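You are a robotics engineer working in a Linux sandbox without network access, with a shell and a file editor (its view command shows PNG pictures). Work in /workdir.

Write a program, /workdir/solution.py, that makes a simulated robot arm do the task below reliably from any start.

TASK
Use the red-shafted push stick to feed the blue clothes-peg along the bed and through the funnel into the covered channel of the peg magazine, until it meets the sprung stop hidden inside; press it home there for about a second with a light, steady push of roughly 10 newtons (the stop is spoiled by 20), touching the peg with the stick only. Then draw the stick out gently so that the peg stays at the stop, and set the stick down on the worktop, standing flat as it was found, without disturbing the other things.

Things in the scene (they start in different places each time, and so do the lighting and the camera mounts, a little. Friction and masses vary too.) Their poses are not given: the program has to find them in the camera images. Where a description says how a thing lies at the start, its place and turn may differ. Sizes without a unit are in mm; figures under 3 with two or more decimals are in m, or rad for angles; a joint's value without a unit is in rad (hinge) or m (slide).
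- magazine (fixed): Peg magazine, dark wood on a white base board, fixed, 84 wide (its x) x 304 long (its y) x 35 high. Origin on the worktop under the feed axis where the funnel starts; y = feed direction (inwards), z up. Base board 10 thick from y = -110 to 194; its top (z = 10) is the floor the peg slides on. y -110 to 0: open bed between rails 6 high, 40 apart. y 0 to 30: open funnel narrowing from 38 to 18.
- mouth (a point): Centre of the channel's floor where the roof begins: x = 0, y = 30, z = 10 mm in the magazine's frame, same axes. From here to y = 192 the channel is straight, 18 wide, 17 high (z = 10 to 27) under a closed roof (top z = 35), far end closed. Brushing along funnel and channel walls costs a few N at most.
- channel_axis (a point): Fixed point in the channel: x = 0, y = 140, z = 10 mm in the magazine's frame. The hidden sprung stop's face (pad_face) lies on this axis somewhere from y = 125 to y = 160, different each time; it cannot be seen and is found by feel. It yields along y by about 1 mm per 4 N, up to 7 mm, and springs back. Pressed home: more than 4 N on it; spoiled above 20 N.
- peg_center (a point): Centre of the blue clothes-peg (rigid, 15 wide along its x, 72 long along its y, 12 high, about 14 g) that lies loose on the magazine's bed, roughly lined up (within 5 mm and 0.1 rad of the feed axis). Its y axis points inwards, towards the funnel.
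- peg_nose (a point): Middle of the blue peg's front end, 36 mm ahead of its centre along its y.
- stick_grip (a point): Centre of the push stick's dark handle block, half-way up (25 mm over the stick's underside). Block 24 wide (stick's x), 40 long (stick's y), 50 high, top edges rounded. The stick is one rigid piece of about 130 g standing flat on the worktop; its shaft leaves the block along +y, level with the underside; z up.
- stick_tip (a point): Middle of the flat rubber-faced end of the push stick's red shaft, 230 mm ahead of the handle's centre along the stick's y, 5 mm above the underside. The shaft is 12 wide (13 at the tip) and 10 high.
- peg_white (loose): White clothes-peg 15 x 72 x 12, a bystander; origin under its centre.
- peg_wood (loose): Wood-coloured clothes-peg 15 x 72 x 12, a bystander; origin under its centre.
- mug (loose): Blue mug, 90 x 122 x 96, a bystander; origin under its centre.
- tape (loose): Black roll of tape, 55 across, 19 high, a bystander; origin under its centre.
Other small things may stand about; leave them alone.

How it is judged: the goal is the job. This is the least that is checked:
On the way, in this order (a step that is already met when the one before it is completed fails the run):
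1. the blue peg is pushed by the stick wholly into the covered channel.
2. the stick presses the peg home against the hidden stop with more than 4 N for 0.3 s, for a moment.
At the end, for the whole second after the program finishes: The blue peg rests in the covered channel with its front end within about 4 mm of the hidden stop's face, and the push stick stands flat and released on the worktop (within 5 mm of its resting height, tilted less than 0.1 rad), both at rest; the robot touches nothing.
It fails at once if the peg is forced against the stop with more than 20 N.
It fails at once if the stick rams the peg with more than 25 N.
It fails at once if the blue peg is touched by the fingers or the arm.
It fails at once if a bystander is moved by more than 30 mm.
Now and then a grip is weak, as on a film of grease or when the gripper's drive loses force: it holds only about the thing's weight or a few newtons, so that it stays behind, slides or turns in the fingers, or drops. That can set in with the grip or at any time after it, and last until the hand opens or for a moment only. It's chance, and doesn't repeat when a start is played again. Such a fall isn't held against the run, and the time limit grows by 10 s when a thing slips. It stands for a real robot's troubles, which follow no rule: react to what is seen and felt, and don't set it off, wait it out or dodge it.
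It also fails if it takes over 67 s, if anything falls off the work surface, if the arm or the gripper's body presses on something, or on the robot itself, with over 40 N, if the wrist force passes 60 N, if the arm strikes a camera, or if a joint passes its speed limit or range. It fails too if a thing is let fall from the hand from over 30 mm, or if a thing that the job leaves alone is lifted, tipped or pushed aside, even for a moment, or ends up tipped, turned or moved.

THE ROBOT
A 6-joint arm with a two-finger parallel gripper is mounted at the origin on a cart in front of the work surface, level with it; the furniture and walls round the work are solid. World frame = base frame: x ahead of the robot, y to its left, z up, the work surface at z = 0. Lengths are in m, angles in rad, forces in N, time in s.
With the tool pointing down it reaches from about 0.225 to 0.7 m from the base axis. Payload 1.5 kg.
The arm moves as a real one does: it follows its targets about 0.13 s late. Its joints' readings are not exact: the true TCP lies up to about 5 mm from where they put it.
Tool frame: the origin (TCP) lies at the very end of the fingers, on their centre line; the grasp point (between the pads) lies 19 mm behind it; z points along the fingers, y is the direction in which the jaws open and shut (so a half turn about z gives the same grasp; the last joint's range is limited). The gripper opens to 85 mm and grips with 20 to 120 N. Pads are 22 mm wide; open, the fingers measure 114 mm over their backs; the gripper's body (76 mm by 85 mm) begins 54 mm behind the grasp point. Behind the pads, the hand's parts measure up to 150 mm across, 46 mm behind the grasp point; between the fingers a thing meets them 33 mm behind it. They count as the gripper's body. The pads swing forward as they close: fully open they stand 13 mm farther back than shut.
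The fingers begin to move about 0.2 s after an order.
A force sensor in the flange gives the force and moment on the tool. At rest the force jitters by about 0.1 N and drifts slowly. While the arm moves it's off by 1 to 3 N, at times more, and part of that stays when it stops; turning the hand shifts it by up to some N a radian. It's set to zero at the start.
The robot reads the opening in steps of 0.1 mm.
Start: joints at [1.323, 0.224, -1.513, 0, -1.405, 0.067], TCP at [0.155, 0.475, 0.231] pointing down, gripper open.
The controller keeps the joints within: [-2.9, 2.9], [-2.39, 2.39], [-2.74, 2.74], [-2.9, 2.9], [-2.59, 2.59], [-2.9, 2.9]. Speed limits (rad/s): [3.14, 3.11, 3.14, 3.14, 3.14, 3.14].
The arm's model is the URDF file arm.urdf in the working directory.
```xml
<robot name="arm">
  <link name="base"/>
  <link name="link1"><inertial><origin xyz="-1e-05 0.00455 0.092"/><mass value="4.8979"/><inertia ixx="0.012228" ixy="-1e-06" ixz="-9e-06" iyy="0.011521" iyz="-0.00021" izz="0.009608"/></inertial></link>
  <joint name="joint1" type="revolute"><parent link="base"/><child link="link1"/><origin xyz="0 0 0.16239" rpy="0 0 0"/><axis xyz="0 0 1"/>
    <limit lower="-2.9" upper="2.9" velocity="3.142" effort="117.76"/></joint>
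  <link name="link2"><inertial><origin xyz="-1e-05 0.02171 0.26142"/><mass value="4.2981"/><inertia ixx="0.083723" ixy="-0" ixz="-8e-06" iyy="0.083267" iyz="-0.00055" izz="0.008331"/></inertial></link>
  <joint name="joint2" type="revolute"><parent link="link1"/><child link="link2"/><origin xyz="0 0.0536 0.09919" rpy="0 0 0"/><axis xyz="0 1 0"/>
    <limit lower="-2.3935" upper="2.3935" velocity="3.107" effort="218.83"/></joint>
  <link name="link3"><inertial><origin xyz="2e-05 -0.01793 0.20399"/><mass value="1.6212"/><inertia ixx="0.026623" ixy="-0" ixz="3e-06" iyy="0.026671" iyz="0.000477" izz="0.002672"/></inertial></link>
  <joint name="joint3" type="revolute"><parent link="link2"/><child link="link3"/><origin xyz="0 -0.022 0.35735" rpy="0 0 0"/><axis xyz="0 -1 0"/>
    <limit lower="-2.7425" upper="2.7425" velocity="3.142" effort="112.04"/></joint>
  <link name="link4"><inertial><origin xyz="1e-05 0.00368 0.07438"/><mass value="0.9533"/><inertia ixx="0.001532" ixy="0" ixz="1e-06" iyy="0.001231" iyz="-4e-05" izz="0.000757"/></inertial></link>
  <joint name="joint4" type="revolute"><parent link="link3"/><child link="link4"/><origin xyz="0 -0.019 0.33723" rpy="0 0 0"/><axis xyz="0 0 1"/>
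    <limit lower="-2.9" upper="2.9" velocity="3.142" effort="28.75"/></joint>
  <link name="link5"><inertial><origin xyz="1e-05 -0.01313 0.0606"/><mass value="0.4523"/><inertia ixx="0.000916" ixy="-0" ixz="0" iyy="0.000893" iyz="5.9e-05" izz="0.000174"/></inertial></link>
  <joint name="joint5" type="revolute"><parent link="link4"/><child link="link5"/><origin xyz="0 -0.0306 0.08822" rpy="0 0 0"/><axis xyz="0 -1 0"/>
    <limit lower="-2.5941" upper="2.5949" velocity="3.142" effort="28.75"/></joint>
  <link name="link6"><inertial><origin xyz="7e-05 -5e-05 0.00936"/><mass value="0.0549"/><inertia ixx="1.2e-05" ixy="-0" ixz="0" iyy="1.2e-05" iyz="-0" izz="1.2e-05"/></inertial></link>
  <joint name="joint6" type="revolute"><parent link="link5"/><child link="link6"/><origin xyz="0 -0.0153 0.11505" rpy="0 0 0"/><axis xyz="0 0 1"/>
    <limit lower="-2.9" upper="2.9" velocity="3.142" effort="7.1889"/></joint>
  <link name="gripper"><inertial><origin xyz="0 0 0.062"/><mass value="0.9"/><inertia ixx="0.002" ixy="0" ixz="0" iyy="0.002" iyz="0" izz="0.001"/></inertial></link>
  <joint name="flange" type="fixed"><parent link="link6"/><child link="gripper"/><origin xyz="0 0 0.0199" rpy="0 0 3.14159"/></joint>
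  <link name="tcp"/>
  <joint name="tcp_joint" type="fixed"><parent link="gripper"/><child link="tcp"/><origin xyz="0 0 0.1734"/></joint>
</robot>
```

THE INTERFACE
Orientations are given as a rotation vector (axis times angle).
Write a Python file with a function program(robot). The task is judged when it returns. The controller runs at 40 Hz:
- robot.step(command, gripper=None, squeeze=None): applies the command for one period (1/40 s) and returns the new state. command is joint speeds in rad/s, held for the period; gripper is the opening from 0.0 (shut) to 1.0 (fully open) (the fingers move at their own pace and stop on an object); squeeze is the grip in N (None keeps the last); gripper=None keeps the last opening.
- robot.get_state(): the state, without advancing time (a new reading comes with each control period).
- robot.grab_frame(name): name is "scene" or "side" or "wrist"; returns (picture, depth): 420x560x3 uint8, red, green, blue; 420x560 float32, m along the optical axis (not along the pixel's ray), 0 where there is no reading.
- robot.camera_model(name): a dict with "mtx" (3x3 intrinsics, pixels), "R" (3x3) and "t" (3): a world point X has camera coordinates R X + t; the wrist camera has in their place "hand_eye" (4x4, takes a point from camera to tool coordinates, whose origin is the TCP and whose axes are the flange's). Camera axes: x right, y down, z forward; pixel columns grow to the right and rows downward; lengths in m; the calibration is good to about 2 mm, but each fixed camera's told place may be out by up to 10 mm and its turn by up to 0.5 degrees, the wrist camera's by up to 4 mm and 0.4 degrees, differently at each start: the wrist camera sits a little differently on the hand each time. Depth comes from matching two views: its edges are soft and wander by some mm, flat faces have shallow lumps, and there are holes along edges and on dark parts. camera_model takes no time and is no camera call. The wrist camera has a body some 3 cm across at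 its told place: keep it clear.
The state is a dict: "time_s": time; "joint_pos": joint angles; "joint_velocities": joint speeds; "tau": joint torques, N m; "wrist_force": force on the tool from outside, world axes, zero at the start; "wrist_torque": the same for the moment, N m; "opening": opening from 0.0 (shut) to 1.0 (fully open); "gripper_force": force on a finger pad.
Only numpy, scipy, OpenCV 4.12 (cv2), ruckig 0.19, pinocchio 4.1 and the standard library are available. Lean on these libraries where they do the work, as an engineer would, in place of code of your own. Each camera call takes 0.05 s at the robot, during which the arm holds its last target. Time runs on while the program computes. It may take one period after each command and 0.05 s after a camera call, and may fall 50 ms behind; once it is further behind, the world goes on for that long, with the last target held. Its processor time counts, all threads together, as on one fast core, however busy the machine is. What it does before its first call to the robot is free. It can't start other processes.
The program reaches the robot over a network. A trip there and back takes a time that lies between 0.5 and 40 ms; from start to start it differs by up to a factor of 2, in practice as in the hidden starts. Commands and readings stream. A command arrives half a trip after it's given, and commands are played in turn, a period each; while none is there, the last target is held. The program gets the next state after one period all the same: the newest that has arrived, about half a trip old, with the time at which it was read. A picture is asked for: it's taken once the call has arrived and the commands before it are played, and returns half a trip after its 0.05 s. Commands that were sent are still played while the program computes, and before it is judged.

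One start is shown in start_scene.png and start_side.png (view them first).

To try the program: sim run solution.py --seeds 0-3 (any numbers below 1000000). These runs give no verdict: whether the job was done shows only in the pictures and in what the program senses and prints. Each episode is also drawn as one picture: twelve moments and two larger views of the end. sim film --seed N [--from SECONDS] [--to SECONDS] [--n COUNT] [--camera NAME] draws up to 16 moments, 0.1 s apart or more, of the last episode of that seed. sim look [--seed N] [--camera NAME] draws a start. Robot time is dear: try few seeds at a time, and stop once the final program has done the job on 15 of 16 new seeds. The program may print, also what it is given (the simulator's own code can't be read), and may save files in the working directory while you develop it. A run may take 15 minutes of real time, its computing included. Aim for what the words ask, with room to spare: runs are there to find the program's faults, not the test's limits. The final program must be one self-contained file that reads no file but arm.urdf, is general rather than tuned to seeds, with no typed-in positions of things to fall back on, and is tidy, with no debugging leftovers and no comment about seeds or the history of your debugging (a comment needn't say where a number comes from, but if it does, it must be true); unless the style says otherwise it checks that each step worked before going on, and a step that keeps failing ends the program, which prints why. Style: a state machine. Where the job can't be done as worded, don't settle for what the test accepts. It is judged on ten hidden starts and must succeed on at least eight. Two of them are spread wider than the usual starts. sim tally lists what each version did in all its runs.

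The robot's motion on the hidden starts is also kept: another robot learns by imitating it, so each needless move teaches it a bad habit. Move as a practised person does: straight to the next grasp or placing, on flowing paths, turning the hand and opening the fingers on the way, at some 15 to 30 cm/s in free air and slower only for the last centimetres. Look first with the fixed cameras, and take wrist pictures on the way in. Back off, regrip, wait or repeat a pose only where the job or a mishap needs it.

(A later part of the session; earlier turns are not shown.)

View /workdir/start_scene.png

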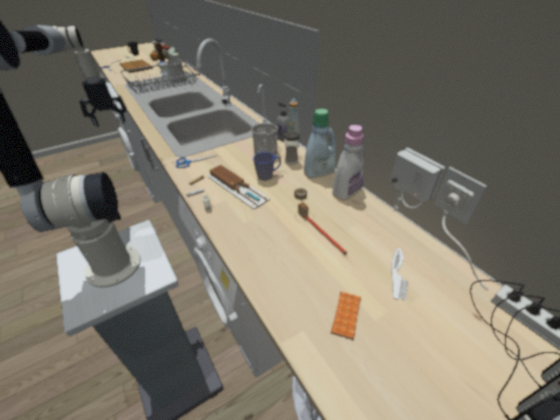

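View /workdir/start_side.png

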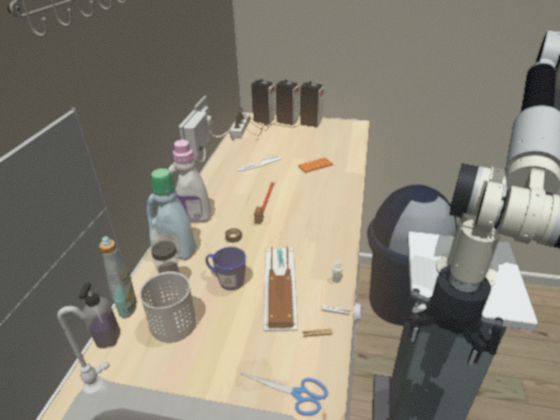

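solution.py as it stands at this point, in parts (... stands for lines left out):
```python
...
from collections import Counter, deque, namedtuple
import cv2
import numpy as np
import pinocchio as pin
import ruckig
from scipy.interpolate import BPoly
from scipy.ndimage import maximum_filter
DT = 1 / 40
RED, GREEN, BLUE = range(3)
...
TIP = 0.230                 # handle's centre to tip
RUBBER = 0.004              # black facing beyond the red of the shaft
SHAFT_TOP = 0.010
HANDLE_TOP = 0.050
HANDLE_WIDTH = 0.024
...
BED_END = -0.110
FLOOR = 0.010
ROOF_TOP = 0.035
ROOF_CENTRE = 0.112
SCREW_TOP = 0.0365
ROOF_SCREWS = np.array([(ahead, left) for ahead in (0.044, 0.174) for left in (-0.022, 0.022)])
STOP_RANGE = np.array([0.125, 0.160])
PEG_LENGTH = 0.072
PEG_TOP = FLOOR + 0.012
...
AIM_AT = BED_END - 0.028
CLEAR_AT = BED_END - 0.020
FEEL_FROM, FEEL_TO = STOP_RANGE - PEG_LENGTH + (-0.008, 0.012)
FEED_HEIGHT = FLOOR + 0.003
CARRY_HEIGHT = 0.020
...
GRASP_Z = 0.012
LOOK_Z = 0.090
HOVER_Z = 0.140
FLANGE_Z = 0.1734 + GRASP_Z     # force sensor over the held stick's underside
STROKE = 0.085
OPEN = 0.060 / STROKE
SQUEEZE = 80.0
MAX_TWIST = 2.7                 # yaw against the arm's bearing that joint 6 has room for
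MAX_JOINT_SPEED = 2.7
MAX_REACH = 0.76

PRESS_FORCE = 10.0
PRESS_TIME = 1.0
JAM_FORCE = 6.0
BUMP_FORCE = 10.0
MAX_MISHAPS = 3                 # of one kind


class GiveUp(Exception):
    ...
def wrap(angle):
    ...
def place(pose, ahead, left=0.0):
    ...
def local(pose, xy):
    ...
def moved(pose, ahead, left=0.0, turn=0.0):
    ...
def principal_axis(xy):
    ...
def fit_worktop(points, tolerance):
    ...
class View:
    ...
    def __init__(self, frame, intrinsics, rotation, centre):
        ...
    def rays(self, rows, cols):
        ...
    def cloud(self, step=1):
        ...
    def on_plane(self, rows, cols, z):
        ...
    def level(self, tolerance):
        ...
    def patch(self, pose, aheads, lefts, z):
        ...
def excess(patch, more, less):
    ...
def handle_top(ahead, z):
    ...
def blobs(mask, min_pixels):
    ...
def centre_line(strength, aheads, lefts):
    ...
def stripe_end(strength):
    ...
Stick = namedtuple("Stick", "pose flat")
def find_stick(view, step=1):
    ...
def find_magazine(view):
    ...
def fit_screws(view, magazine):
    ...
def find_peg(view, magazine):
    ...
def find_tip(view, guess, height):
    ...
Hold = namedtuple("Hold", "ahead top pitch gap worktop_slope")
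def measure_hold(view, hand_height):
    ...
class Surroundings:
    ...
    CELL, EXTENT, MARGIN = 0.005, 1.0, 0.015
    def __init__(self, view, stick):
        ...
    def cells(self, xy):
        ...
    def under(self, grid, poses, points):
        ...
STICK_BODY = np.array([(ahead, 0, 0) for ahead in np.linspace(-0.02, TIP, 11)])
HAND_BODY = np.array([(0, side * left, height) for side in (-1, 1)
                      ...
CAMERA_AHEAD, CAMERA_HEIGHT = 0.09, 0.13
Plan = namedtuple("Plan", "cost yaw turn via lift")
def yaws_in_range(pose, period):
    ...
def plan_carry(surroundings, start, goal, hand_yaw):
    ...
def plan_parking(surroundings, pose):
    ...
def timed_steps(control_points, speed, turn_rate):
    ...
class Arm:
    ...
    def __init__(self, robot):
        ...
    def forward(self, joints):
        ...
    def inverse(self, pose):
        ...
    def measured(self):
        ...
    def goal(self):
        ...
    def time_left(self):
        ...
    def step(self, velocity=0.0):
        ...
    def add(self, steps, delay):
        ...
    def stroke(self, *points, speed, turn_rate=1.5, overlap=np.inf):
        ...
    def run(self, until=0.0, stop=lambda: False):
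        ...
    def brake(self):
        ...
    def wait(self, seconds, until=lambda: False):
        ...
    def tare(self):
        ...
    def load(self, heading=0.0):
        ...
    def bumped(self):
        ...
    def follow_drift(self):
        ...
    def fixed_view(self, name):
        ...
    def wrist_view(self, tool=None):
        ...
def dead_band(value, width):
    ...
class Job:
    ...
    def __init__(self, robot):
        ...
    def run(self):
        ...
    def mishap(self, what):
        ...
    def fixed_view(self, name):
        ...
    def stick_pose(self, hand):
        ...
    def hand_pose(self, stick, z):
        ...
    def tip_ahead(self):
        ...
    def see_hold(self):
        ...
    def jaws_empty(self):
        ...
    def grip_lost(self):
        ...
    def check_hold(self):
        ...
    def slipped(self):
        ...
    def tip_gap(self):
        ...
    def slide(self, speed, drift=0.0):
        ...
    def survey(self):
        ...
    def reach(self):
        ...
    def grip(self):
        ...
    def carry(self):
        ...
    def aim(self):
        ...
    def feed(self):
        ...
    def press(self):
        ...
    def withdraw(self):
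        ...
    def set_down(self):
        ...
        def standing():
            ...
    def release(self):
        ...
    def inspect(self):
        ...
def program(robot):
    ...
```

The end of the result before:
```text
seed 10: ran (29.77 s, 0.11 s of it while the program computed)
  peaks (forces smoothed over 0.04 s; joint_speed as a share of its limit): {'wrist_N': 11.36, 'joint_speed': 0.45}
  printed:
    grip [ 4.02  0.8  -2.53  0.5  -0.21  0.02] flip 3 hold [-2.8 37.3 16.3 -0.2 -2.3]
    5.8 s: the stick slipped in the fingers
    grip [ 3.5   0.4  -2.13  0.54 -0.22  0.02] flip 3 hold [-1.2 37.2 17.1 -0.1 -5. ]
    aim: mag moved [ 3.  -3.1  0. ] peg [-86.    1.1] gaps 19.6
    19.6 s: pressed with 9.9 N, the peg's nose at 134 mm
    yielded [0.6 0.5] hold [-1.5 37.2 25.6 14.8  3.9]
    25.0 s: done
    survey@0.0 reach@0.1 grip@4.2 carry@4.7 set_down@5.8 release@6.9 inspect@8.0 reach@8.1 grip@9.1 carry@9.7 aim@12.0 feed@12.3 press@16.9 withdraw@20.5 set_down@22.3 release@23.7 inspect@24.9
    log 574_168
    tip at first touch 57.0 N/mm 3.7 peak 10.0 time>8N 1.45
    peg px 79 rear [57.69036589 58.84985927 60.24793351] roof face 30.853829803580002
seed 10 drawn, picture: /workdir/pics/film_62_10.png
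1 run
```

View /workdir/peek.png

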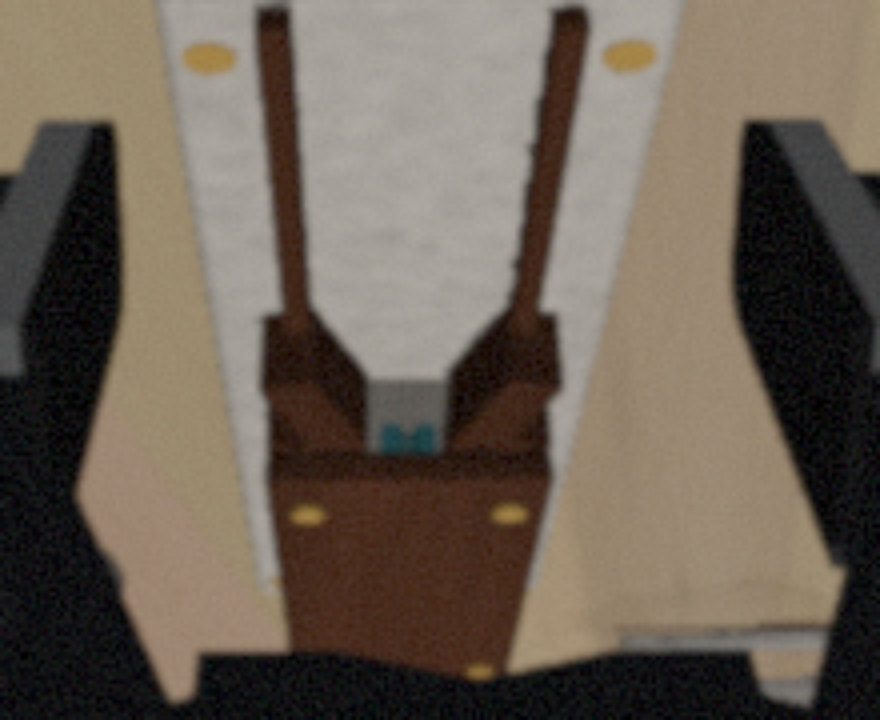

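```bash
cd /workdir; sed -i 's/^PRESS_TIME = 1.0/PRESS_TIME = 0.8                # with the slow letting go, the press lasts about a second/' solution.py; awk 'length>100{print FILENAME": "FNR}' solution.py; sed -n 1,420p solution.py
```

```bash
cd /workdir; sed -n '421,$p' solution.py
```

```text
solution.py: 200
solution.py: 244
solution.py: 251
solution.py: 768
solution.py: 855
"""Feed the blue peg into the magazine with the push stick and press it home.

The job is a state machine (class Job):

    survey > reach > grip > carry > aim > feed > press > withdraw > set_down > release

A slip leads through withdraw, set_down and release back to reach; a jam leads through
withdraw back to aim.

A planar pose is (x, y, heading), and points in its frame are (ahead, left). The heading of
the magazine and of the stick is their own y axis. A hand pose is (x, y, z, yaw), fingers down.
"""
from collections import Counter, deque, namedtuple

import cv2
import numpy as np
import pinocchio as pin
import ruckig
from scipy.interpolate import BPoly
from scipy.ndimage import maximum_filter

DT = 1 / 40
RED, GREEN, BLUE = range(3)

# The stick.
TIP = 0.230                 # handle's centre to tip
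RUBBER = 0.004              # black facing beyond the red of the shaft
SHAFT_TOP = 0.010
HANDLE_TOP = 0.050
HANDLE_WIDTH = 0.024

# The magazine, along its feed axis and over the worktop.
BED_END = -0.110
FLOOR = 0.010
ROOF_TOP = 0.035
ROOF_CENTRE = 0.112
SCREW_TOP = 0.0365
ROOF_SCREWS = np.array([(ahead, left) for ahead in (0.044, 0.174) for left in (-0.022, 0.022)])
STOP_RANGE = np.array([0.125, 0.160])
PEG_LENGTH = 0.072
PEG_TOP = FLOOR + 0.012

# Places of the stick's tip along the feed axis, and heights of its underside.
AIM_AT = BED_END - 0.028
CLEAR_AT = BED_END - 0.020
FEEL_FROM, FEEL_TO = STOP_RANGE - PEG_LENGTH + (-0.008, 0.012)
FEED_HEIGHT = FLOOR + 0.003
CARRY_HEIGHT = 0.020

# The hand.
GRASP_Z = 0.012
LOOK_Z = 0.090
HOVER_Z = 0.140
FLANGE_Z = 0.1734 + GRASP_Z     # force sensor over the held stick's underside
STROKE = 0.085
OPEN = 0.060 / STROKE
SQUEEZE = 80.0
MAX_TWIST = 2.7                 # yaw against the arm's bearing that joint 6 has room for
MAX_JOINT_SPEED = 2.7
MAX_REACH = 0.76

PRESS_FORCE = 10.0
PRESS_TIME = 0.8                # with the slow letting go, the press lasts about a second
JAM_FORCE = 6.0
BUMP_FORCE = 10.0
MAX_MISHAPS = 3                 # of one kind


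class GiveUp(Exception):
    """The job cannot go on; the message says why."""


# ---------------------------------------------------------------- planar geometry

def wrap(angle):
    return (angle + np.pi) % (2 * np.pi) - np.pi


def place(pose, ahead, left=0.0):
    """World xy of points given in a planar pose's frame."""
    c, s = np.cos(pose[2]), np.sin(pose[2])
    return np.stack([pose[0] + c * ahead - s * left, pose[1] + s * ahead + c * left], -1)


def local(pose, xy):
    """(ahead, left) of world points in a planar pose's frame."""
    c, s = np.cos(pose[2]), np.sin(pose[2])
    dx, dy = xy[..., 0] - pose[0], xy[..., 1] - pose[1]
    return c * dx + s * dy, c * dy - s * dx


def moved(pose, ahead, left=0.0, turn=0.0):
    return np.array([*place(pose, ahead, left), pose[2] + turn])


def principal_axis(xy):
    """Pose, length and width of the uniform bar that has the points' spread."""
    spread, axes = np.linalg.eigh(np.cov(xy.T))
    width, length = np.sqrt(12 * np.abs(spread))
    return np.array([*xy.mean(0), np.arctan2(axes[1, 1], axes[0, 1])]), length, width


def fit_worktop(points, tolerance):
    """Coefficients (a, b, c) of the plane z = a x + b y + c on which most points lie."""
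    if len(points) < 200:
        raise GiveUp("a camera does not see the worktop")
    terms = np.c_[points[:, :2], np.ones(len(points))]
    plane = np.array([0, 0, np.quantile(points[:, 2], 0.35)])
    for slack in (4, 2, 1, 1):
        near = np.abs(terms @ plane - points[:, 2]) < slack * tolerance
        plane = np.linalg.lstsq(terms[near], points[near, 2], rcond=None)[0]
    return plane


# ---------------------------------------------------------------- vision

class View:
    """A colour and depth picture with its camera's pose."""

    def __init__(self, frame, intrinsics, rotation, centre):
        self.rgb = frame[0].astype(np.float32)
        self.depth = np.where(frame[1] > 0, frame[1], np.nan)
        self.intrinsics, self.rotation, self.centre = intrinsics, rotation, centre

    def rays(self, rows, cols):
        k = self.intrinsics
        x, y = (cols - k[0, 2]) / k[0, 0], (rows - k[1, 2]) / k[1, 1]
        return np.stack([x, y, np.ones_like(x)], -1) @ self.rotation

    def cloud(self, step=1):
        """The pixels' places in space, NaN where there is no depth."""
        rows, cols = np.mgrid[:self.depth.shape[0]:step, :self.depth.shape[1]:step]
        return self.centre + self.rays(rows, cols) * self.depth[::step, ::step, None]

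    def on_plane(self, rows, cols, z):
        """Where the pixels' rays meet the level plane at height z."""
        rays = self.rays(rows, cols)
        return self.centre[:2] + rays[..., :2] * (z - self.centre[2]) / rays[..., 2:]

    def level(self, tolerance):
        """Correct the camera's tilt and height so that the worktop lies at z = 0."""
        points = self.cloud(5).reshape(-1, 3)
        reach = np.hypot(points[:, 0], points[:, 1])
        near = (np.abs(points[:, 2]) < 0.035) & (reach > 0.3) & (reach < 0.85)
        a, b, c = fit_worktop(points[near], tolerance)
        self.rotation = self.rotation @ pin.exp3(np.array([b, -a, 0.0]))
        self.centre = self.centre - (0, 0, a * self.centre[0] + b * self.centre[1] + c)
        return self

    def patch(self, pose, aheads, lefts, z):
        """The colours of a level patch, with a row for each distance ahead of the pose."""
        xy = place(pose, *np.meshgrid(aheads, lefts, indexing="ij"))
        points = np.dstack([xy, np.full(xy.shape[:2], z)])
        pixels = (points - self.centre) @ (self.intrinsics @ self.rotation).T
        pixels = (pixels[..., :2] / pixels[..., 2:]).astype(np.float32)
        return cv2.remap(self.rgb, pixels, None, cv2.INTER_LINEAR) + 1


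def excess(patch, more, less):
    """One colour's excess over another; zero for the patch's ground, lit or in shadow."""
    return patch[..., more] - patch[..., less] * np.median(patch[..., more] / patch[..., less])


def handle_top(ahead, z):
    """Centre and height of the handle's top face, from points on the handle's upper part."""
    face = z > np.quantile(z, 0.7) - 0.005
    centre = np.quantile(ahead[face], (0.03, 0.97)).mean()
    return centre, np.median(z[np.argsort(np.abs(ahead - centre))[:len(z) // 3]])


def blobs(mask, min_pixels):
    """(rows, cols) of each connected part of a mask, largest first."""
    _, labels, stats, _ = cv2.connectedComponentsWithStats(mask.astype(np.uint8))
    for label in 1 + np.argsort(-stats[1:, cv2.CC_STAT_AREA]):
        x, y, width, height, area = stats[label]
        if area >= min_pixels:
            rows, cols = np.nonzero(labels[y:y + height, x:x + width] == label)
            yield rows + y, cols + x


def centre_line(strength, aheads, lefts):
    """Slope and offset of the line along a bright stripe in a patch."""
    peaks = strength.max(1, keepdims=True)
    rows = peaks[:, 0] > 0.25 * peaks.max()
    weights = np.clip(strength - 0.4 * peaks, 0, None)[rows]
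    return np.polyfit(aheads[rows], weights @ lefts / weights.sum(1), 1, w=peaks[rows, 0])


def stripe_end(strength):
    """The row in which a stripe fades out; a shadow across it is too weak to count as its end."""
    peaks = strength.max(1)
    last = np.flatnonzero(peaks > 0.2 * peaks.max())[-1]
    return np.flatnonzero(peaks > 0.35 * peaks[max(last - 15, 0):last + 1].max())[-1]


Stick = namedtuple("Stick", "pose flat")


def find_stick(view, step=1):
    """The stick, as a thin, low red bar with a dark brown block of the handle's height at one end."""
    cloud = view.cloud(step)
    r, g, b = np.moveaxis(view.rgb[::step, ::step], -1, 0)
    red = ((r - 2.3 * g + 1.3 * b) / (r + g + b + 30) > 0.05) & (r > 1.4 * b)
    high = (np.abs(cloud[..., 2] - HANDLE_TOP - 0.005) < 0.014) & (r > b)
    tops, paleness = cloud[high], b[high]
    for rows, cols in blobs(red & ~(cloud[..., 2] > 0.04), 25):
        height = np.nanmedian(np.append(cloud[rows, cols, 2], SHAFT_TOP))
        shaft = view.on_plane(rows * step, cols * step, max(height, SHAFT_TOP) - 0.003)
        axis, length, width = principal_axis(shaft)
        if not (0.045 < length < 0.27 and width < min(0.03, length / 3) and height < 0.03):
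            continue
        ahead, left = local(axis, tops)
        ends = [(np.abs(left) < 0.02) & (np.abs(sense * ahead - length / 2 - 0.025) < 0.055)
                for sense in (-1, 1)]
        ends = [end for end in ends if end.sum() >= 8]
        if not ends:
            continue
        handle = min(ends, key=lambda end: np.median(paleness[end]))
        centre, top = handle_top(ahead[handle], tops[handle, 2])
        pose = moved(axis, centre, turn=np.pi * (centre > 0))
        if np.hypot(*pose[:2]) < MAX_REACH:
            return Stick(pose, max(abs(top - HANDLE_TOP), abs(height - SHAFT_TOP)) < 0.003)
    return None


def find_magazine(view):
    """The magazine's rough pose: a bar of the roof's size and height, in line with the blue peg."""
    cloud = view.cloud()
    r, g, b = np.moveaxis(view.rgb, -1, 0)
    blue = ((np.minimum(g, b) - r) / (r + g + b + 30) > 0.03) & (cloud[..., 2] < ROOF_TOP)
    pegs = [view.on_plane(*blob, PEG_TOP).mean(0) for blob in blobs(blue, 8)]
    for rows, cols in blobs(np.abs(cloud[..., 2] - ROOF_TOP) < 0.007, 100):
        roof, length, width = principal_axis(cloud[rows, cols, :2])
        if 0.13 < length < 0.22 and 0.04 < width < 0.08:
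            for ahead, left in (local(roof, peg) for peg in pegs):
                if 0.12 < abs(ahead) < 0.22 and abs(left) < 0.03:
                    roof[2] = wrap(roof[2] + np.pi * (ahead > 0))
                    return moved(roof, -ROOF_CENTRE)
    return None


def fit_screws(view, magazine):
    """Refine the magazine's pose on the four brass screws in its roof."""
    wood = view.patch(magazine, np.linspace(0.07, 0.15, 20), np.linspace(-0.015, 0.015, 9), ROOF_TOP)
    brass = np.cross((1, 1, 1), np.median(wood, axis=(0, 1)))   # blind to the roof and to greys
    lefts = np.linspace(-0.009, 0.009, 19)
    for reach in (0.018, 0.010, 0.010):
        aheads = np.linspace(-reach, reach, 25)
        found = []
        for screw in ROOF_SCREWS:
            beside = moved(magazine, screw[0] + np.copysign(0.028, ROOF_CENTRE - screw[0]), screw[1])
            plain = view.patch(beside, aheads, lefts, SCREW_TOP).mean(0)     # the roof's edge alone
            yellow = (view.patch(moved(magazine, *screw), aheads, lefts, SCREW_TOP) - plain) @ brass
            weights = np.clip(yellow - 0.5 * yellow.max(), 0, None) + 1e-9
            weights /= weights.sum()
            found.append(screw + (weights.sum(1) @ aheads, weights.sum(0) @ lefts))
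        model, seen = ROOF_SCREWS @ (1, 1j), np.array(found) @ (1, 1j)
        turn = np.exp(1j * np.angle(np.vdot(model - model.mean(), seen - seen.mean())))
        shift = seen.mean() - turn * model.mean()
        magazine = moved(magazine, shift.real, shift.imag, np.angle(turn))
    return magazine if np.abs(turn * model + shift - seen).max() < 0.004 else None


def find_peg(view, magazine):
    """(ahead, left) of the peg's rear end in the magazine, or None if none shows on the bed."""
    aheads, lefts = np.arange(0.010, BED_END - 0.004, -0.001), np.linspace(-0.02, 0.02, 41)
    patch = view.patch(magazine, aheads, lefts, PEG_TOP - 0.003)
    blue = excess(patch, GREEN, RED)
    if np.sum((blue / patch[..., GREEN]).max(1) > 0.15) < 10:
        return None
    rear = aheads[stripe_end(blue)]
    return rear, np.clip(np.polyval(centre_line(blue, aheads, lefts), rear), -0.012, 0.012)


def find_tip(view, guess, height):
    """xy of the held stick's tip, given its rough pose and the height of its underside."""
    aheads, lefts = np.arange(-0.12, 0.035, 0.001), np.arange(-0.04, 0.04, 0.001)
    top, body = (excess(view.patch(guess, aheads, lefts, height + z), RED, GREEN)
                 for z in (SHAFT_TOP, SHAFT_TOP - 0.003))
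    if np.sum(body.max(1) > 20) < 60:
        return None
    line = centre_line(body, aheads, lefts)
    on_shaft = np.abs(lefts - np.polyval(line, aheads)[:, None]) < 0.006
    end = aheads[stripe_end(top * on_shaft)] + RUBBER
    return place(guess, end, np.polyval(line, end))


Hold = namedtuple("Hold", "ahead top pitch gap worktop_slope")


def measure_hold(view, hand_height):
    """How the stick sits in the hand, from a wrist view in the hand's frame (x along the shaft).

    Gives the place and pitch of the handle's top face, the gap under the handle and the slope
    of the worktop, or None if the handle is not between the fingers.
    """
    cloud = view.cloud()
    x, y, z = np.moveaxis(cloud, -1, 0)
    rows, cols = np.nonzero((np.abs(y) < 0.007) & (np.abs(x) < 0.05) & (z < HANDLE_TOP - 0.003)
                            & (z > max(HANDLE_TOP - hand_height - 0.012, 0.0)))
    if len(rows) < 800:
        return None
    ahead, top = handle_top(x[rows, cols], z[rows, cols])
    along = view.on_plane(rows, cols, top)[:, 0] - ahead    # free of the depth's noise
    face = np.abs(along) < 0.014
    if face.sum() < 400:
        return None
    pitch = np.polyfit(along[face], z[rows, cols][face], 1)[0]

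    points = cloud[::4, ::4].reshape(-1, 3)
    below = (np.abs(points[:, 2] + hand_height) < 0.015) & (np.abs(points[:, 1]) > 0.015)
    slope, _, level = fit_worktop(points[below], 0.0015)
    return Hold(ahead, top, pitch, top - HANDLE_TOP - (level + slope * ahead), slope)


class Surroundings:
    """Heights of the things about the stick and where the worktop ends, on a grid."""

    CELL, EXTENT, MARGIN = 0.005, 1.0, 0.015

    def __init__(self, view, stick):
        size = round(2 * self.EXTENT / self.CELL)
        self.corner = np.full(2, -self.EXTENT)
        cloud = view.cloud()
        ahead, left = local(stick, cloud)
        own = (np.abs(left) < 0.03) & (ahead > -0.045) & (ahead < TIP + 0.015)
        solid = (cloud[..., 2] > 0.007) & (cloud[..., 2] < 0.35) & ~own
        solid &= cv2.morphologyEx(solid.astype(np.uint8), cv2.MORPH_OPEN, np.ones((2, 2))) > 0
        heights, void = np.zeros((2, size, size))
        np.maximum.at(heights, self.cells(cloud[solid]), cloud[solid, 2])
        void[self.cells(view.on_plane(*np.nonzero(cloud[..., 2] < -0.05), 0.0))] = 1
        window = 2 * round(self.MARGIN / self.CELL) + 1
        self.heights = maximum_filter(heights, window)
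        self.nearby = maximum_filter(heights > 0, 2 * window)
        self.void = maximum_filter(void, window + 2)

    def cells(self, xy):
        index = np.clip(xy[..., :2] - self.corner, 0, 2 * self.EXTENT - self.CELL) / self.CELL
        return tuple(np.moveaxis(index.astype(int), -1, 0))

    def under(self, grid, poses, points):
        """A grid's values under body points (ahead, left), for poses of any leading shape."""
        return grid[self.cells(place(np.moveaxis(poses, -1, 0)[..., None], *points.T[:2]))]


# ---------------------------------------------------------------- planning

# Points (ahead, left, height over the stick's underside) of the stick and the hand on it.
STICK_BODY = np.array([(ahead, 0, 0) for ahead in np.linspace(-0.02, TIP, 11)])
HAND_BODY = np.array([(0, side * left, height) for side in (-1, 1)
                      for left, height in ((0.03, 0.015), (0.07, 0.06))])
CAMERA_AHEAD, CAMERA_HEIGHT = 0.09, 0.13

Plan = namedtuple("Plan", "cost yaw turn via lift")


def yaws_in_range(pose, period):
    """The hand yaws, equal to the pose's heading up to a period, that joint 6 can take there."""
    bearing = np.arctan2(pose[1], pose[0])
    yaws = wrap(pose[2]) + period * np.arange(-2, 3)
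    return yaws[np.abs(yaws - bearing) < MAX_TWIST]


def plan_carry(surroundings, start, goal, hand_yaw):
    """Choose the way round to grasp the stick and the curve on which to carry it, low and clear."""
    extent = np.linalg.norm(goal[:2] - start[:2]) + TIP * abs(wrap(goal[2] - start[2]))
    offsets = np.linspace(-1, 1, 9) * min(0.2, extent / 2)
    vias = (start[:2] + goal[:2]) / 2 + np.stack(np.meshgrid(offsets, offsets), -1).reshape(-1, 2)
    s = np.linspace(0, 1, 40)[:, None]
    xy = (1 - s) ** 2 * start[:2] + 2 * s * (1 - s) * vias[:, None] + s ** 2 * goal[:2]
    length = np.linalg.norm(np.diff(xy, axis=1), axis=2).sum(1)
    radius, bearing = np.linalg.norm(xy, axis=2), np.arctan2(xy[..., 1], xy[..., 0])
    out_of_reach = (radius.max(1) > max(0.68, radius[0, 0], radius[0, -1])) | (radius.min(1) < 0.26)
    plans = []
    for yaw in yaws_in_range(start, np.pi):
        camera = (CAMERA_AHEAD * np.cos(yaw - start[2]), 0, CAMERA_HEIGHT)
        body = np.vstack([STICK_BODY, HAND_BODY, camera])
        for end_yaw in yaws_in_range(moved(goal, 0, turn=yaw - start[2]), 2 * np.pi):
            turn = end_yaw - yaw
            poses = np.dstack([xy, np.broadcast_to(start[2] + turn * s.T, xy.shape[:2])])
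            tallest = surroundings.under(surroundings.heights, poses, body) - body[:, 2]
            lift = np.maximum(tallest.max((1, 2)) + 0.008, CARRY_HEIGHT)
            close = surroundings.under(surroundings.nearby, poses, STICK_BODY).max(2).mean(1)
            overhang = surroundings.under(surroundings.void, poses, STICK_BODY[:4]).max(2).mean(1)
            overturned = np.abs(yaw + turn * s.T - bearing).max(1) > MAX_TWIST + 0.03
            cost = (np.hypot(length / 0.25, turn / 1.5) + 4 * length + 0.2 * abs(yaw - hand_yaw)
                    + 80 * lift + 3 * close + 10 * overhang + 100 * (out_of_reach | overturned))
            best = np.argmin(cost)
            plans.append(Plan(cost[best], yaw, turn, vias[best], lift[best]))
    if not plans:
        raise GiveUp("the wrist cannot turn the stick into line with the magazine")
    return min(plans)


def plan_parking(surroundings, pose):
    """The nearest place to the side of a pose where the stick stands free on the worktop."""
    lefts = np.linspace(-0.15, 0.15, 31)
    poses = np.array([moved(pose, 0, left) for left in lefts])
    body = np.vstack([STICK_BODY[:-1], HAND_BODY])
    blocked = (surroundings.under(surroundings.heights, poses, body) > body[:, 2]).sum(1)
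    overhang = surroundings.under(surroundings.void, poses, STICK_BODY).sum(1)
    return poses[np.argmin(np.abs(lefts) + blocked + overhang)]


def timed_steps(control_points, speed, turn_rate):
    """Steps per period along a Bezier curve of hand poses, jerk-limited from rest to rest."""
    curve = BPoly(np.array(control_points)[:, None], (0, 1))(np.linspace(0, 1, 400))
    pace = np.diff(curve, axis=0) / (speed, speed, speed, turn_rate)
    progress = np.r_[0, np.cumsum(np.linalg.norm(pace, axis=1))]
    request, trajectory = ruckig.InputParameter(1), ruckig.Trajectory(1)
    request.target_position = [max(progress[-1], 1e-6)]
    request.max_velocity, request.max_acceleration, request.max_jerk = [1.0], [3.0], [24.0]
    ruckig.Ruckig(1).calculate(request, trajectory)
    times = np.linspace(0, trajectory.duration, int(trajectory.duration / DT) + 2)
    along = [trajectory.at_time(t)[0][0] for t in times]
    return np.diff([np.interp(along, progress, column) for column in curve.T]).T


# ---------------------------------------------------------------- the arm
```

```text
class Arm:
    """Moves the downward hand by strokes that overlap in time, and keeps the wrist's readings."""

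    def __init__(self, robot):
        self.model = pin.buildModelFromUrdf("arm.urdf")
        self.data = self.model.createData()
        self.tcp = self.model.getFrameId("tcp")
        self.robot = robot
        self.state = robot.get_state()
        self.joints = np.array(self.state["joint_pos"])     # the joints' targets
        self.pose = self.measured()                         # the hand's target
        self.pending = np.zeros((0, 4))                     # steps still to be made
        self.last_step = np.zeros(4)
        self.opening = None
        self.readings = deque([np.zeros(6)] * 16, maxlen=16)
        self.zero = np.zeros(6)

    def forward(self, joints):
        pin.framesForwardKinematics(self.model, self.data, np.asarray(joints))
        return self.data.oMf[self.tcp].homogeneous.copy()

    def inverse(self, pose):
        wanted = pin.rpy.rpyToMatrix(np.pi, 0, pose[3])
        joints = self.joints.copy()
        for _ in range(3):
            tool = self.forward(joints)
            error = np.r_[pose[:3] - tool[:3, 3], pin.log3(wanted @ tool[:3, :3].T)]
            joints += np.linalg.solve(pin.computeFrameJacobian(
                self.model, self.data, joints, self.tcp, pin.LOCAL_WORLD_ALIGNED), error)
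        return joints

    def measured(self):
        joints = self.state["joint_pos"]
        tool = self.forward(joints)
        roughly = joints[0] - joints[5]
        return np.r_[tool[:3, 3], roughly + wrap(np.arctan2(tool[1, 0], tool[0, 0]) - roughly)]

    @property
    def goal(self):
        return self.pose + self.pending.sum(0)

    @property
    def time_left(self):
        return len(self.pending) * DT

    def step(self, velocity=0.0):
        """One period of the pending strokes, with a velocity of the hand added."""
        self.last_step = self.pending[:1].sum(0) + np.multiply(velocity, DT)
        self.pending = self.pending[1:]
        self.pose = self.pose + self.last_step
        joints = self.inverse(self.pose)
        if np.any(np.abs(joints) > self.model.upperPositionLimit - 0.01):
            raise GiveUp("the way leads beyond a joint's range")
        speeds = (joints - self.joints) / DT
        speeds /= max(1.0, np.abs(speeds).max() / MAX_JOINT_SPEED)
        self.joints += speeds * DT
        self.state = self.robot.step(speeds, gripper=self.opening, squeeze=SQUEEZE)
        self.readings.append(np.r_[self.state["wrist_force"], self.state["wrist_torque"]])

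    def add(self, steps, delay):
        first = max(0, round(delay / DT))
        missing = max(0, first + len(steps) - len(self.pending))
        self.pending = np.vstack([self.pending, np.zeros((missing, 4))])
        self.pending[first:first + len(steps)] += steps

    def stroke(self, *points, speed, turn_rate=1.5, overlap=np.inf):
        """Go on to the last point, drawn towards the others, overlapping what is pending."""
        self.add(timed_steps([self.goal, *points], speed, turn_rate), self.time_left - min(
            overlap, self.time_left))

    def run(self, until=0.0, stop=lambda: False):
        """Play the strokes until so much time is left of them. False if they were stopped."""
        while self.time_left > until + DT / 2:
            self.step()
            if stop():
                self.brake()
                return False
        return True

    def brake(self):
        self.pending = np.linspace(self.last_step, 0, 5)[1:]
        self.run()

    def wait(self, seconds, until=lambda: False):
        for _ in range(round(seconds / DT)):
            self.step()
            if until():
                return True
        return False

    def tare(self):
        self.zero = np.mean(list(self.readings)[-8:], axis=0)

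    def load(self, heading=0.0):
        """Force and moment since the tare, smoothed, each as (ahead, left, up)."""
        wrench = np.mean(list(self.readings)[-3:], axis=0) - self.zero
        return wrench.reshape(2, 3) @ pin.rpy.rpyToMatrix(0, 0, heading)

    def bumped(self):
        """True on a sudden rise of force; the reading itself wanders far as the hand turns."""
        forces = np.array(self.readings)[:, :3]
        now, before = forces[-3:].mean(0), forces[:6].mean(0)
        return np.linalg.norm(now - before) > BUMP_FORCE and now[2] - before[2] > -BUMP_FORCE / 2

    def follow_drift(self):
        """Let the force's zero follow its reading while the steadier moment shows no contact."""
        force, moment = self.load()
        if np.linalg.norm(moment) < 0.12:
            self.zero[:3] += force * DT / 0.4

    def fixed_view(self, name):
        model = self.robot.camera_model(name)
        rotation = np.array(model["R"])
        view = View(self.robot.grab_frame(name), np.array(model["mtx"]), rotation,
                    -rotation.T @ model["t"])
        self.state = self.robot.get_state()
        return view.level(0.003)

    def wrist_view(self, tool=None):
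        """A wrist picture in the world, or in the frame in which the tool has the given pose."""
        frame, model = self.robot.grab_frame("wrist"), self.robot.camera_model("wrist")
        self.state = self.robot.get_state()
        if tool is None:
            tool = self.forward(self.state["joint_pos"])
        camera = tool @ model["hand_eye"]
        return View(frame, np.array(model["mtx"]), camera[:3, :3].T, camera[:3, 3])


# ---------------------------------------------------------------- the job

def dead_band(value, width):
    return value - np.clip(value, -width, width)


class Job:
    """Each state is a method that does its step, checks it and returns the next state."""

    def __init__(self, robot):
        self.arm = Arm(robot)
        self.mishaps = Counter()
        self.surroundings = None
        self.shifts = {"scene": np.zeros(2), "side": np.zeros(2)}   # from each camera to the arm
        self.magazine = None
        self.stick = None           # where the stick was last seen lying
        self.plan = None
        self.flip = 0.0             # the held stick's heading less the hand's yaw
        self.first_hold = None      # the hold as it was when the fingers closed
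        self.hold = None            # the hold as last seen
        self.peg = None
        self.yielded = np.zeros(2)  # how far the hand has given way to the left and up
        self.inserted = False       # the stick reaches over the magazine
        self.square = False         # the stick stood flat on the worktop when it was gripped
        self.firm = False           # the grip has not slipped since
        self.pressed = False

    def run(self):
        state = self.survey
        while state:
            state = state()

    def mishap(self, what):
        self.mishaps[what] += 1
        print(f"{self.arm.state['time_s']:.1f} s: {what}")
        if self.mishaps[what] > MAX_MISHAPS:
            raise GiveUp(f"{what}, {self.mishaps[what]} times")

    def fixed_view(self, name):
        view = self.arm.fixed_view(name)
        view.centre[:2] += self.shifts[name]
        return view

    # ---- the stick in the hand

    def stick_pose(self, hand):
        return moved(np.array([hand[0], hand[1], hand[3] + self.flip]),
                     self.hold.ahead - self.first_hold.ahead)

    def hand_pose(self, stick, z):
        """The hand pose, nearest in yaw to the present goal, that puts the held stick there."""
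        yaw = self.arm.goal[3]
        return np.array([*place(stick, self.first_hold.ahead - self.hold.ahead), z,
                         yaw + wrap(stick[2] - self.flip - yaw)])

    def tip_ahead(self):
        """How far along the feed axis the hand's target puts the tip."""
        return local(self.magazine, place(self.stick_pose(self.arm.pose), TIP))[0]

    def see_hold(self):
        if self.jaws_empty():
            return None
        tool = pin.SE3(pin.rpy.rpyToMatrix(np.pi, 0, -self.flip), np.zeros(3)).homogeneous
        view = self.arm.wrist_view(tool)
        return measure_hold(view, self.arm.measured()[2])

    def jaws_empty(self):
        return self.arm.state["opening"] * STROKE < 0.018

    def grip_lost(self):
        return self.jaws_empty() or self.arm.state["gripper_force"] < SQUEEZE / 2

    def check_hold(self):
        """Look at the stick in the hand; True if it sits as it was gripped."""
        hold, first = self.see_hold(), self.first_hold
        self.hold = hold or self.hold
        if (hold is None or self.grip_lost()
                or np.hypot(hold.ahead - first.ahead, hold.top - first.top) > 0.0025
                or abs(hold.pitch - first.pitch) * TIP > 0.007):
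            self.slipped()
        return self.firm

    def slipped(self):
        if self.firm:
            self.firm = False
            self.mishap("the stick slipped in the fingers")

    def tip_gap(self):
        """Height of the tip's underside over the worktop, as last seen."""
        hold, first = self.hold, self.first_hold
        sag = dead_band((hold.pitch - first.pitch) * TIP, 0.002)
        return hold.gap + sag - (hold.worktop_slope - first.worktop_slope) * TIP

    def slide(self, speed, drift=0.0):
        """One period along the feed axis, giving way to the walls, the floor and the roof."""
        self.arm.follow_drift()
        force, moment = self.arm.load(self.magazine[2])
        give = np.array([0.003 * dead_band(moment[2] / TIP, 0.4), 0.002 * dead_band(force[2], 2.0)])
        yielded = np.clip(self.yielded + np.clip(give, -0.01, 0.01) * DT, -0.005, 0.005)
        left, up = (yielded - self.yielded) / DT
        self.yielded = yielded
        self.arm.step([*place((0, 0, self.magazine[2]), speed, drift + left), up, 0.0])
        return -self.arm.load(self.magazine[2])[0, 0]

    # ---- states

    def survey(self):
        """Find the magazine, the stick and what stands about with the fixed cameras."""
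        scene, side = self.arm.fixed_view("scene"), self.arm.fixed_view("side")
        rough = find_magazine(side)
        self.magazine = None if rough is None else fit_screws(side, rough)
        if self.magazine is None:
            self.mishap("the side camera does not find the magazine with the peg on its bed")
            return self.survey
        second = find_magazine(scene)
        if second is not None:      # the two cameras meet half-way
            shift = (place(second, ROOF_CENTRE) - place(self.magazine, ROOF_CENTRE)) / 2
            self.magazine[:2] += shift
            self.shifts = {"scene": -shift, "side": shift}
            side.centre[:2] += shift
            scene.centre[:2] -= shift
        stick = find_stick(scene) or find_stick(side)
        if stick is None:
            self.mishap("the fixed cameras do not find the stick")
            return self.survey
        self.stick = stick.pose
        self.surroundings = Surroundings(scene, self.stick)
        return self.reach

    def reach(self):
        """Bring the open hand down over the handle, correcting by a wrist picture on the way."""
        arm = self.arm
        if self.inserted:
            yaw = self.hand_pose(self.stick, 0)[3]
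        else:
            goal = moved(self.magazine, AIM_AT - TIP)
            self.plan = plan_carry(self.surroundings, self.stick, goal, arm.pose[3])
            yaw = self.plan.yaw
        self.flip = np.pi * (np.cos(yaw - self.stick[2]) < 0)
        arm.opening = OPEN
        above = np.array([*self.stick[:2], min(HOVER_Z, arm.pose[2]), yaw])
        via = (arm.pose + above) / 2
        via[:2] *= (np.hypot(*arm.pose[:2]) + np.hypot(*above[:2])) / 2 / np.hypot(*via[:2])
        arm.stroke(via, above, speed=0.30, turn_rate=1.8)
        travel = arm.time_left
        arm.stroke([*above[:2], GRASP_Z, yaw], speed=0.15, overlap=0.3)
        seen = arm.run(arm.time_left - travel, arm.bumped) and find_stick(
            arm.wrist_view().level(0.0015), step=2)
        if not seen or np.linalg.norm(seen.pose[:2] - self.stick[:2]) > 0.035:
            self.mishap("the stick is not where it was expected")
            arm.brake()
            return self.release
        self.stick, self.square = seen.pose, seen.flat and not self.inserted
        arm.stroke([*self.stick[:2], GRASP_Z, yaw + wrap(self.stick[2] - self.flip - yaw)],
                   speed=0.15)
        if not arm.run(0.1, arm.bumped):
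            self.mishap("the hand met something on its way down")
            return self.release
        return self.grip

    def grip(self):
        arm = self.arm
        arm.opening = 0.0
        arm.wait(0.35)
        arm.tare()
        closed = arm.wait(1.0, lambda: arm.state["gripper_force"] > SQUEEZE / 2)
        on_handle = abs(arm.state["opening"] * STROKE - HANDLE_WIDTH) < 0.004
        hold = self.see_hold() if closed and on_handle else None
        if hold is None:
            self.mishap("the fingers did not get a firm grip on the handle")
            return self.release
        self.first_hold = self.hold = hold
        self.firm = True
        self.yielded[:] = 0
        return self.withdraw if self.inserted else self.carry

    def carry(self):
        """Lift the stick and swing it into line behind the magazine's bed."""
        arm, plan = self.arm, self.plan
        grasp = arm.pose.copy()
        lifted = grasp + (0, 0, plan.lift, 0)
        goal = moved(self.magazine, AIM_AT - TIP)
        yaw = grasp[3] + plan.turn + wrap(goal[2] - self.flip - grasp[3] - plan.turn)
        arm.stroke(lifted, speed=0.15)
        lifting = arm.time_left
        arm.stroke([*plan.via, lifted[2], (grasp[3] + yaw) / 2], [*goal[:2], lifted[2], yaw],
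                   speed=0.25, overlap=0.25)
        if plan.lift > CARRY_HEIGHT:
            arm.stroke([*goal[:2], grasp[2] + CARRY_HEIGHT, yaw], speed=0.15, overlap=0.2)
        if not (arm.run(arm.time_left - lifting, self.grip_lost) and self.check_hold()):
            self.slipped()
            arm.brake()
            return self.set_down
        if not arm.run(stop=lambda: self.grip_lost() or arm.bumped()):
            if self.check_hold():
                self.mishap("the stick met something on its way")
            return self.set_down
        return self.aim if self.square and not self.pressed else self.set_down

    def aim(self):
        """See tip, peg and magazine in one side picture, and line the tip up with the peg."""
        arm = self.arm
        self.inserted = False
        arm.wait(0.1)
        if not self.check_hold():
            return self.set_down
        tip_gap, height = self.tip_gap(), arm.measured()[2]
        view = self.fixed_view("side")
        tip = moved(self.stick_pose(arm.measured()), TIP)
        seen = find_tip(view, tip, tip_gap)
        if seen is None:
            self.mishap("the side camera does not find the stick's tip")
            return self.aim
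        self.peg = find_peg(view, self.magazine) or (0.0, 0.0)
        error = tip[:2] - seen      # of all that the fixed cameras have placed
        self.magazine = self.magazine + (*error, 0)
        self.surroundings.corner += error
        self.shifts = {name: shift + error for name, shift in self.shifts.items()}
        lined_up = moved(self.magazine, min(self.tip_ahead(), CLEAR_AT + 0.005) - TIP, self.peg[1])
        arm.stroke(self.hand_pose(lined_up, height + FEED_HEIGHT - tip_gap), speed=0.15, turn_rate=0.6)
        arm.run(until=0.3)
        arm.tare()
        return self.feed

    def feed(self):
        """Push the peg through the funnel, steering its rear end onto the axis on the way."""
        rear, left = self.peg
        steering = rear + 0.005, max(rear + 0.025, -0.035)
        self.inserted = True
        self.yielded[:] = 0
        speed = 0.0
        while (tip := self.tip_ahead()) < FEEL_FROM:
            wanted = np.interp(tip, (BED_END, -PEG_LENGTH, FEEL_FROM - 0.012, FEEL_FROM),
                               (0.060, 0.040, 0.040, 0.012))
            speed = min(wanted, speed + 0.2 * DT)
            drift = -left / np.ptp(steering) * speed * (steering[0] < tip < steering[1])
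            push = self.slide(speed, drift)
            if self.grip_lost():
                self.slipped()
                return self.withdraw
            if push > JAM_FORCE:
                for _ in range(4):
                    self.slide(-2 * speed)
                self.mishap("the peg or the stick jammed on the way in")
                self.check_hold()
                return self.withdraw
        return self.press

    def press(self):
        """Feel for the stop, hold the force on it, then let its spring out slowly."""
        arm = self.arm
        stiffness, gain = 3000.0, 0.0025    # stop and arm together, N/m; m/s for each N short
        under_way = deque([0.012 * DT] * 6, maxlen=6)   # steps that the arm has yet to follow
        push, held, next_look = 0.0, 0.0, FEEL_FROM
        deadline = arm.state["time_s"] + 12.0
        while held < PRESS_TIME:
            tip = self.tip_ahead()
            if tip >= next_look and push < 0.75 * PRESS_FORCE or self.grip_lost():
                next_look = tip + 0.010
                if not self.check_hold():
                    return self.withdraw
            if tip > FEEL_TO or arm.state["time_s"] > deadline:
                self.mishap("no steady force was felt where the stop should be")
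                return self.withdraw
            speed = np.clip(gain * (PRESS_FORCE - push - stiffness * sum(under_way)), -0.02, 0.013)
            under_way.append(speed * DT)
            push = self.slide(speed)
            held = held + DT if abs(push - PRESS_FORCE) < 2.5 else 0.0
        print(f"{arm.state['time_s']:.1f} s: pressed with {push:.1f} N, the peg's nose at "
              f"{1000 * (self.tip_ahead() + PEG_LENGTH):.0f} mm")
        for _ in range(round(1.5 / DT)):
            if self.slide(-0.010) < 1.5:
                break
        self.pressed = self.check_hold()    # a slip under load lets the spring throw the peg back
        return self.withdraw

    def withdraw(self):
        """Draw the stick straight back until its tip is clear of the bed."""
        speed = 0.0
        again = self.firm and self.square and not self.pressed
        while (distance := self.tip_ahead() - (AIM_AT if again else CLEAR_AT)) > 0.0005:
            wanted = np.interp(self.tip_ahead(), (-0.02, 0.03), (0.16, 0.07))
            speed = min(wanted, speed + 0.25 * DT, np.sqrt(2 * 0.4 * distance), distance / DT)
            pull = -self.slide(-speed)
            if self.jaws_empty():
                self.slipped()
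                self.arm.brake()
                return self.release
            if pull > BUMP_FORCE:
                self.mishap("the stick caught on its way out")
                return self.release
        return self.aim if again else self.set_down

    def set_down(self):
        """Lower the stick onto free worktop until the handle is felt to stand."""
        arm = self.arm
        hold = self.see_hold()
        self.hold = hold or self.hold
        if self.jaws_empty() or self.inserted and self.tip_ahead() > BED_END - 0.006:
            return self.release
        stick = self.stick_pose(arm.pose)
        if self.pressed:
            stick = plan_parking(self.surroundings, stick)
            arm.stroke(self.hand_pose(stick, arm.pose[2]), speed=0.15)
        landing = arm.measured()[2] - hold.gap + 0.02 * abs(hold.pitch) if hold else GRASP_Z
        arm.tare()
        arm.stroke(self.hand_pose(stick, min(arm.pose[2], landing + 0.001)), speed=0.1, overlap=0.15)
        arm.add(np.tile((0, 0, -0.004 * DT, 0), (round(1.5 / DT), 1)), delay=arm.time_left - 0.1)

        def standing():
            force, moment = arm.load(stick[2])
            on_tip = -(moment[1] + FLANGE_Z * force[0]) / TIP
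            return force[2] - max(on_tip, 0.0) > 2.5 or arm.bumped()

        arm.run(until=1.5, stop=arm.bumped)
        arm.run(stop=standing)
        return self.release

    def release(self):
        """Open, rise, and see how the stick and the peg have been left."""
        arm = self.arm
        arm.opening = OPEN
        if not arm.wait(1.5, lambda: 0.032 < arm.state["opening"] * STROKE):
            raise GiveUp("the fingers do not open")
        arm.stroke([*arm.goal[:2], max(LOOK_Z, arm.goal[2]), arm.goal[3]], speed=0.2)
        arm.run()
        return self.inspect

    def inspect(self):
        arm = self.arm
        stick = find_stick(arm.wrist_view().level(0.0015), step=2)
        side = self.fixed_view("side")
        stick = stick or find_stick(self.fixed_view("scene")) or find_stick(side)
        if stick is None:
            self.mishap("no camera finds the stick standing")
            arm.stroke(arm.pose + (0, 0, 0.05, 0), speed=0.2)
            arm.run()
            return self.inspect
        self.stick = stick.pose
        ahead, left = local(self.magazine, place(stick.pose, TIP))
        self.inserted = ahead > BED_END and abs(left) < 0.04
        if self.pressed and find_peg(side, self.magazine):
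            self.pressed = False
            self.mishap("the peg came back out")
        if self.pressed and stick.flat and not self.inserted:
            print(f"{arm.state['time_s']:.1f} s: done")
            return None
        if self.pressed:
            self.mishap("the stick does not stand flat on the worktop")
        return self.reach


def program(robot):
    cv2.setNumThreads(1)
    try:
        Job(robot).run()
    except GiveUp as reason:
        print(f"gave up: {reason}")
```

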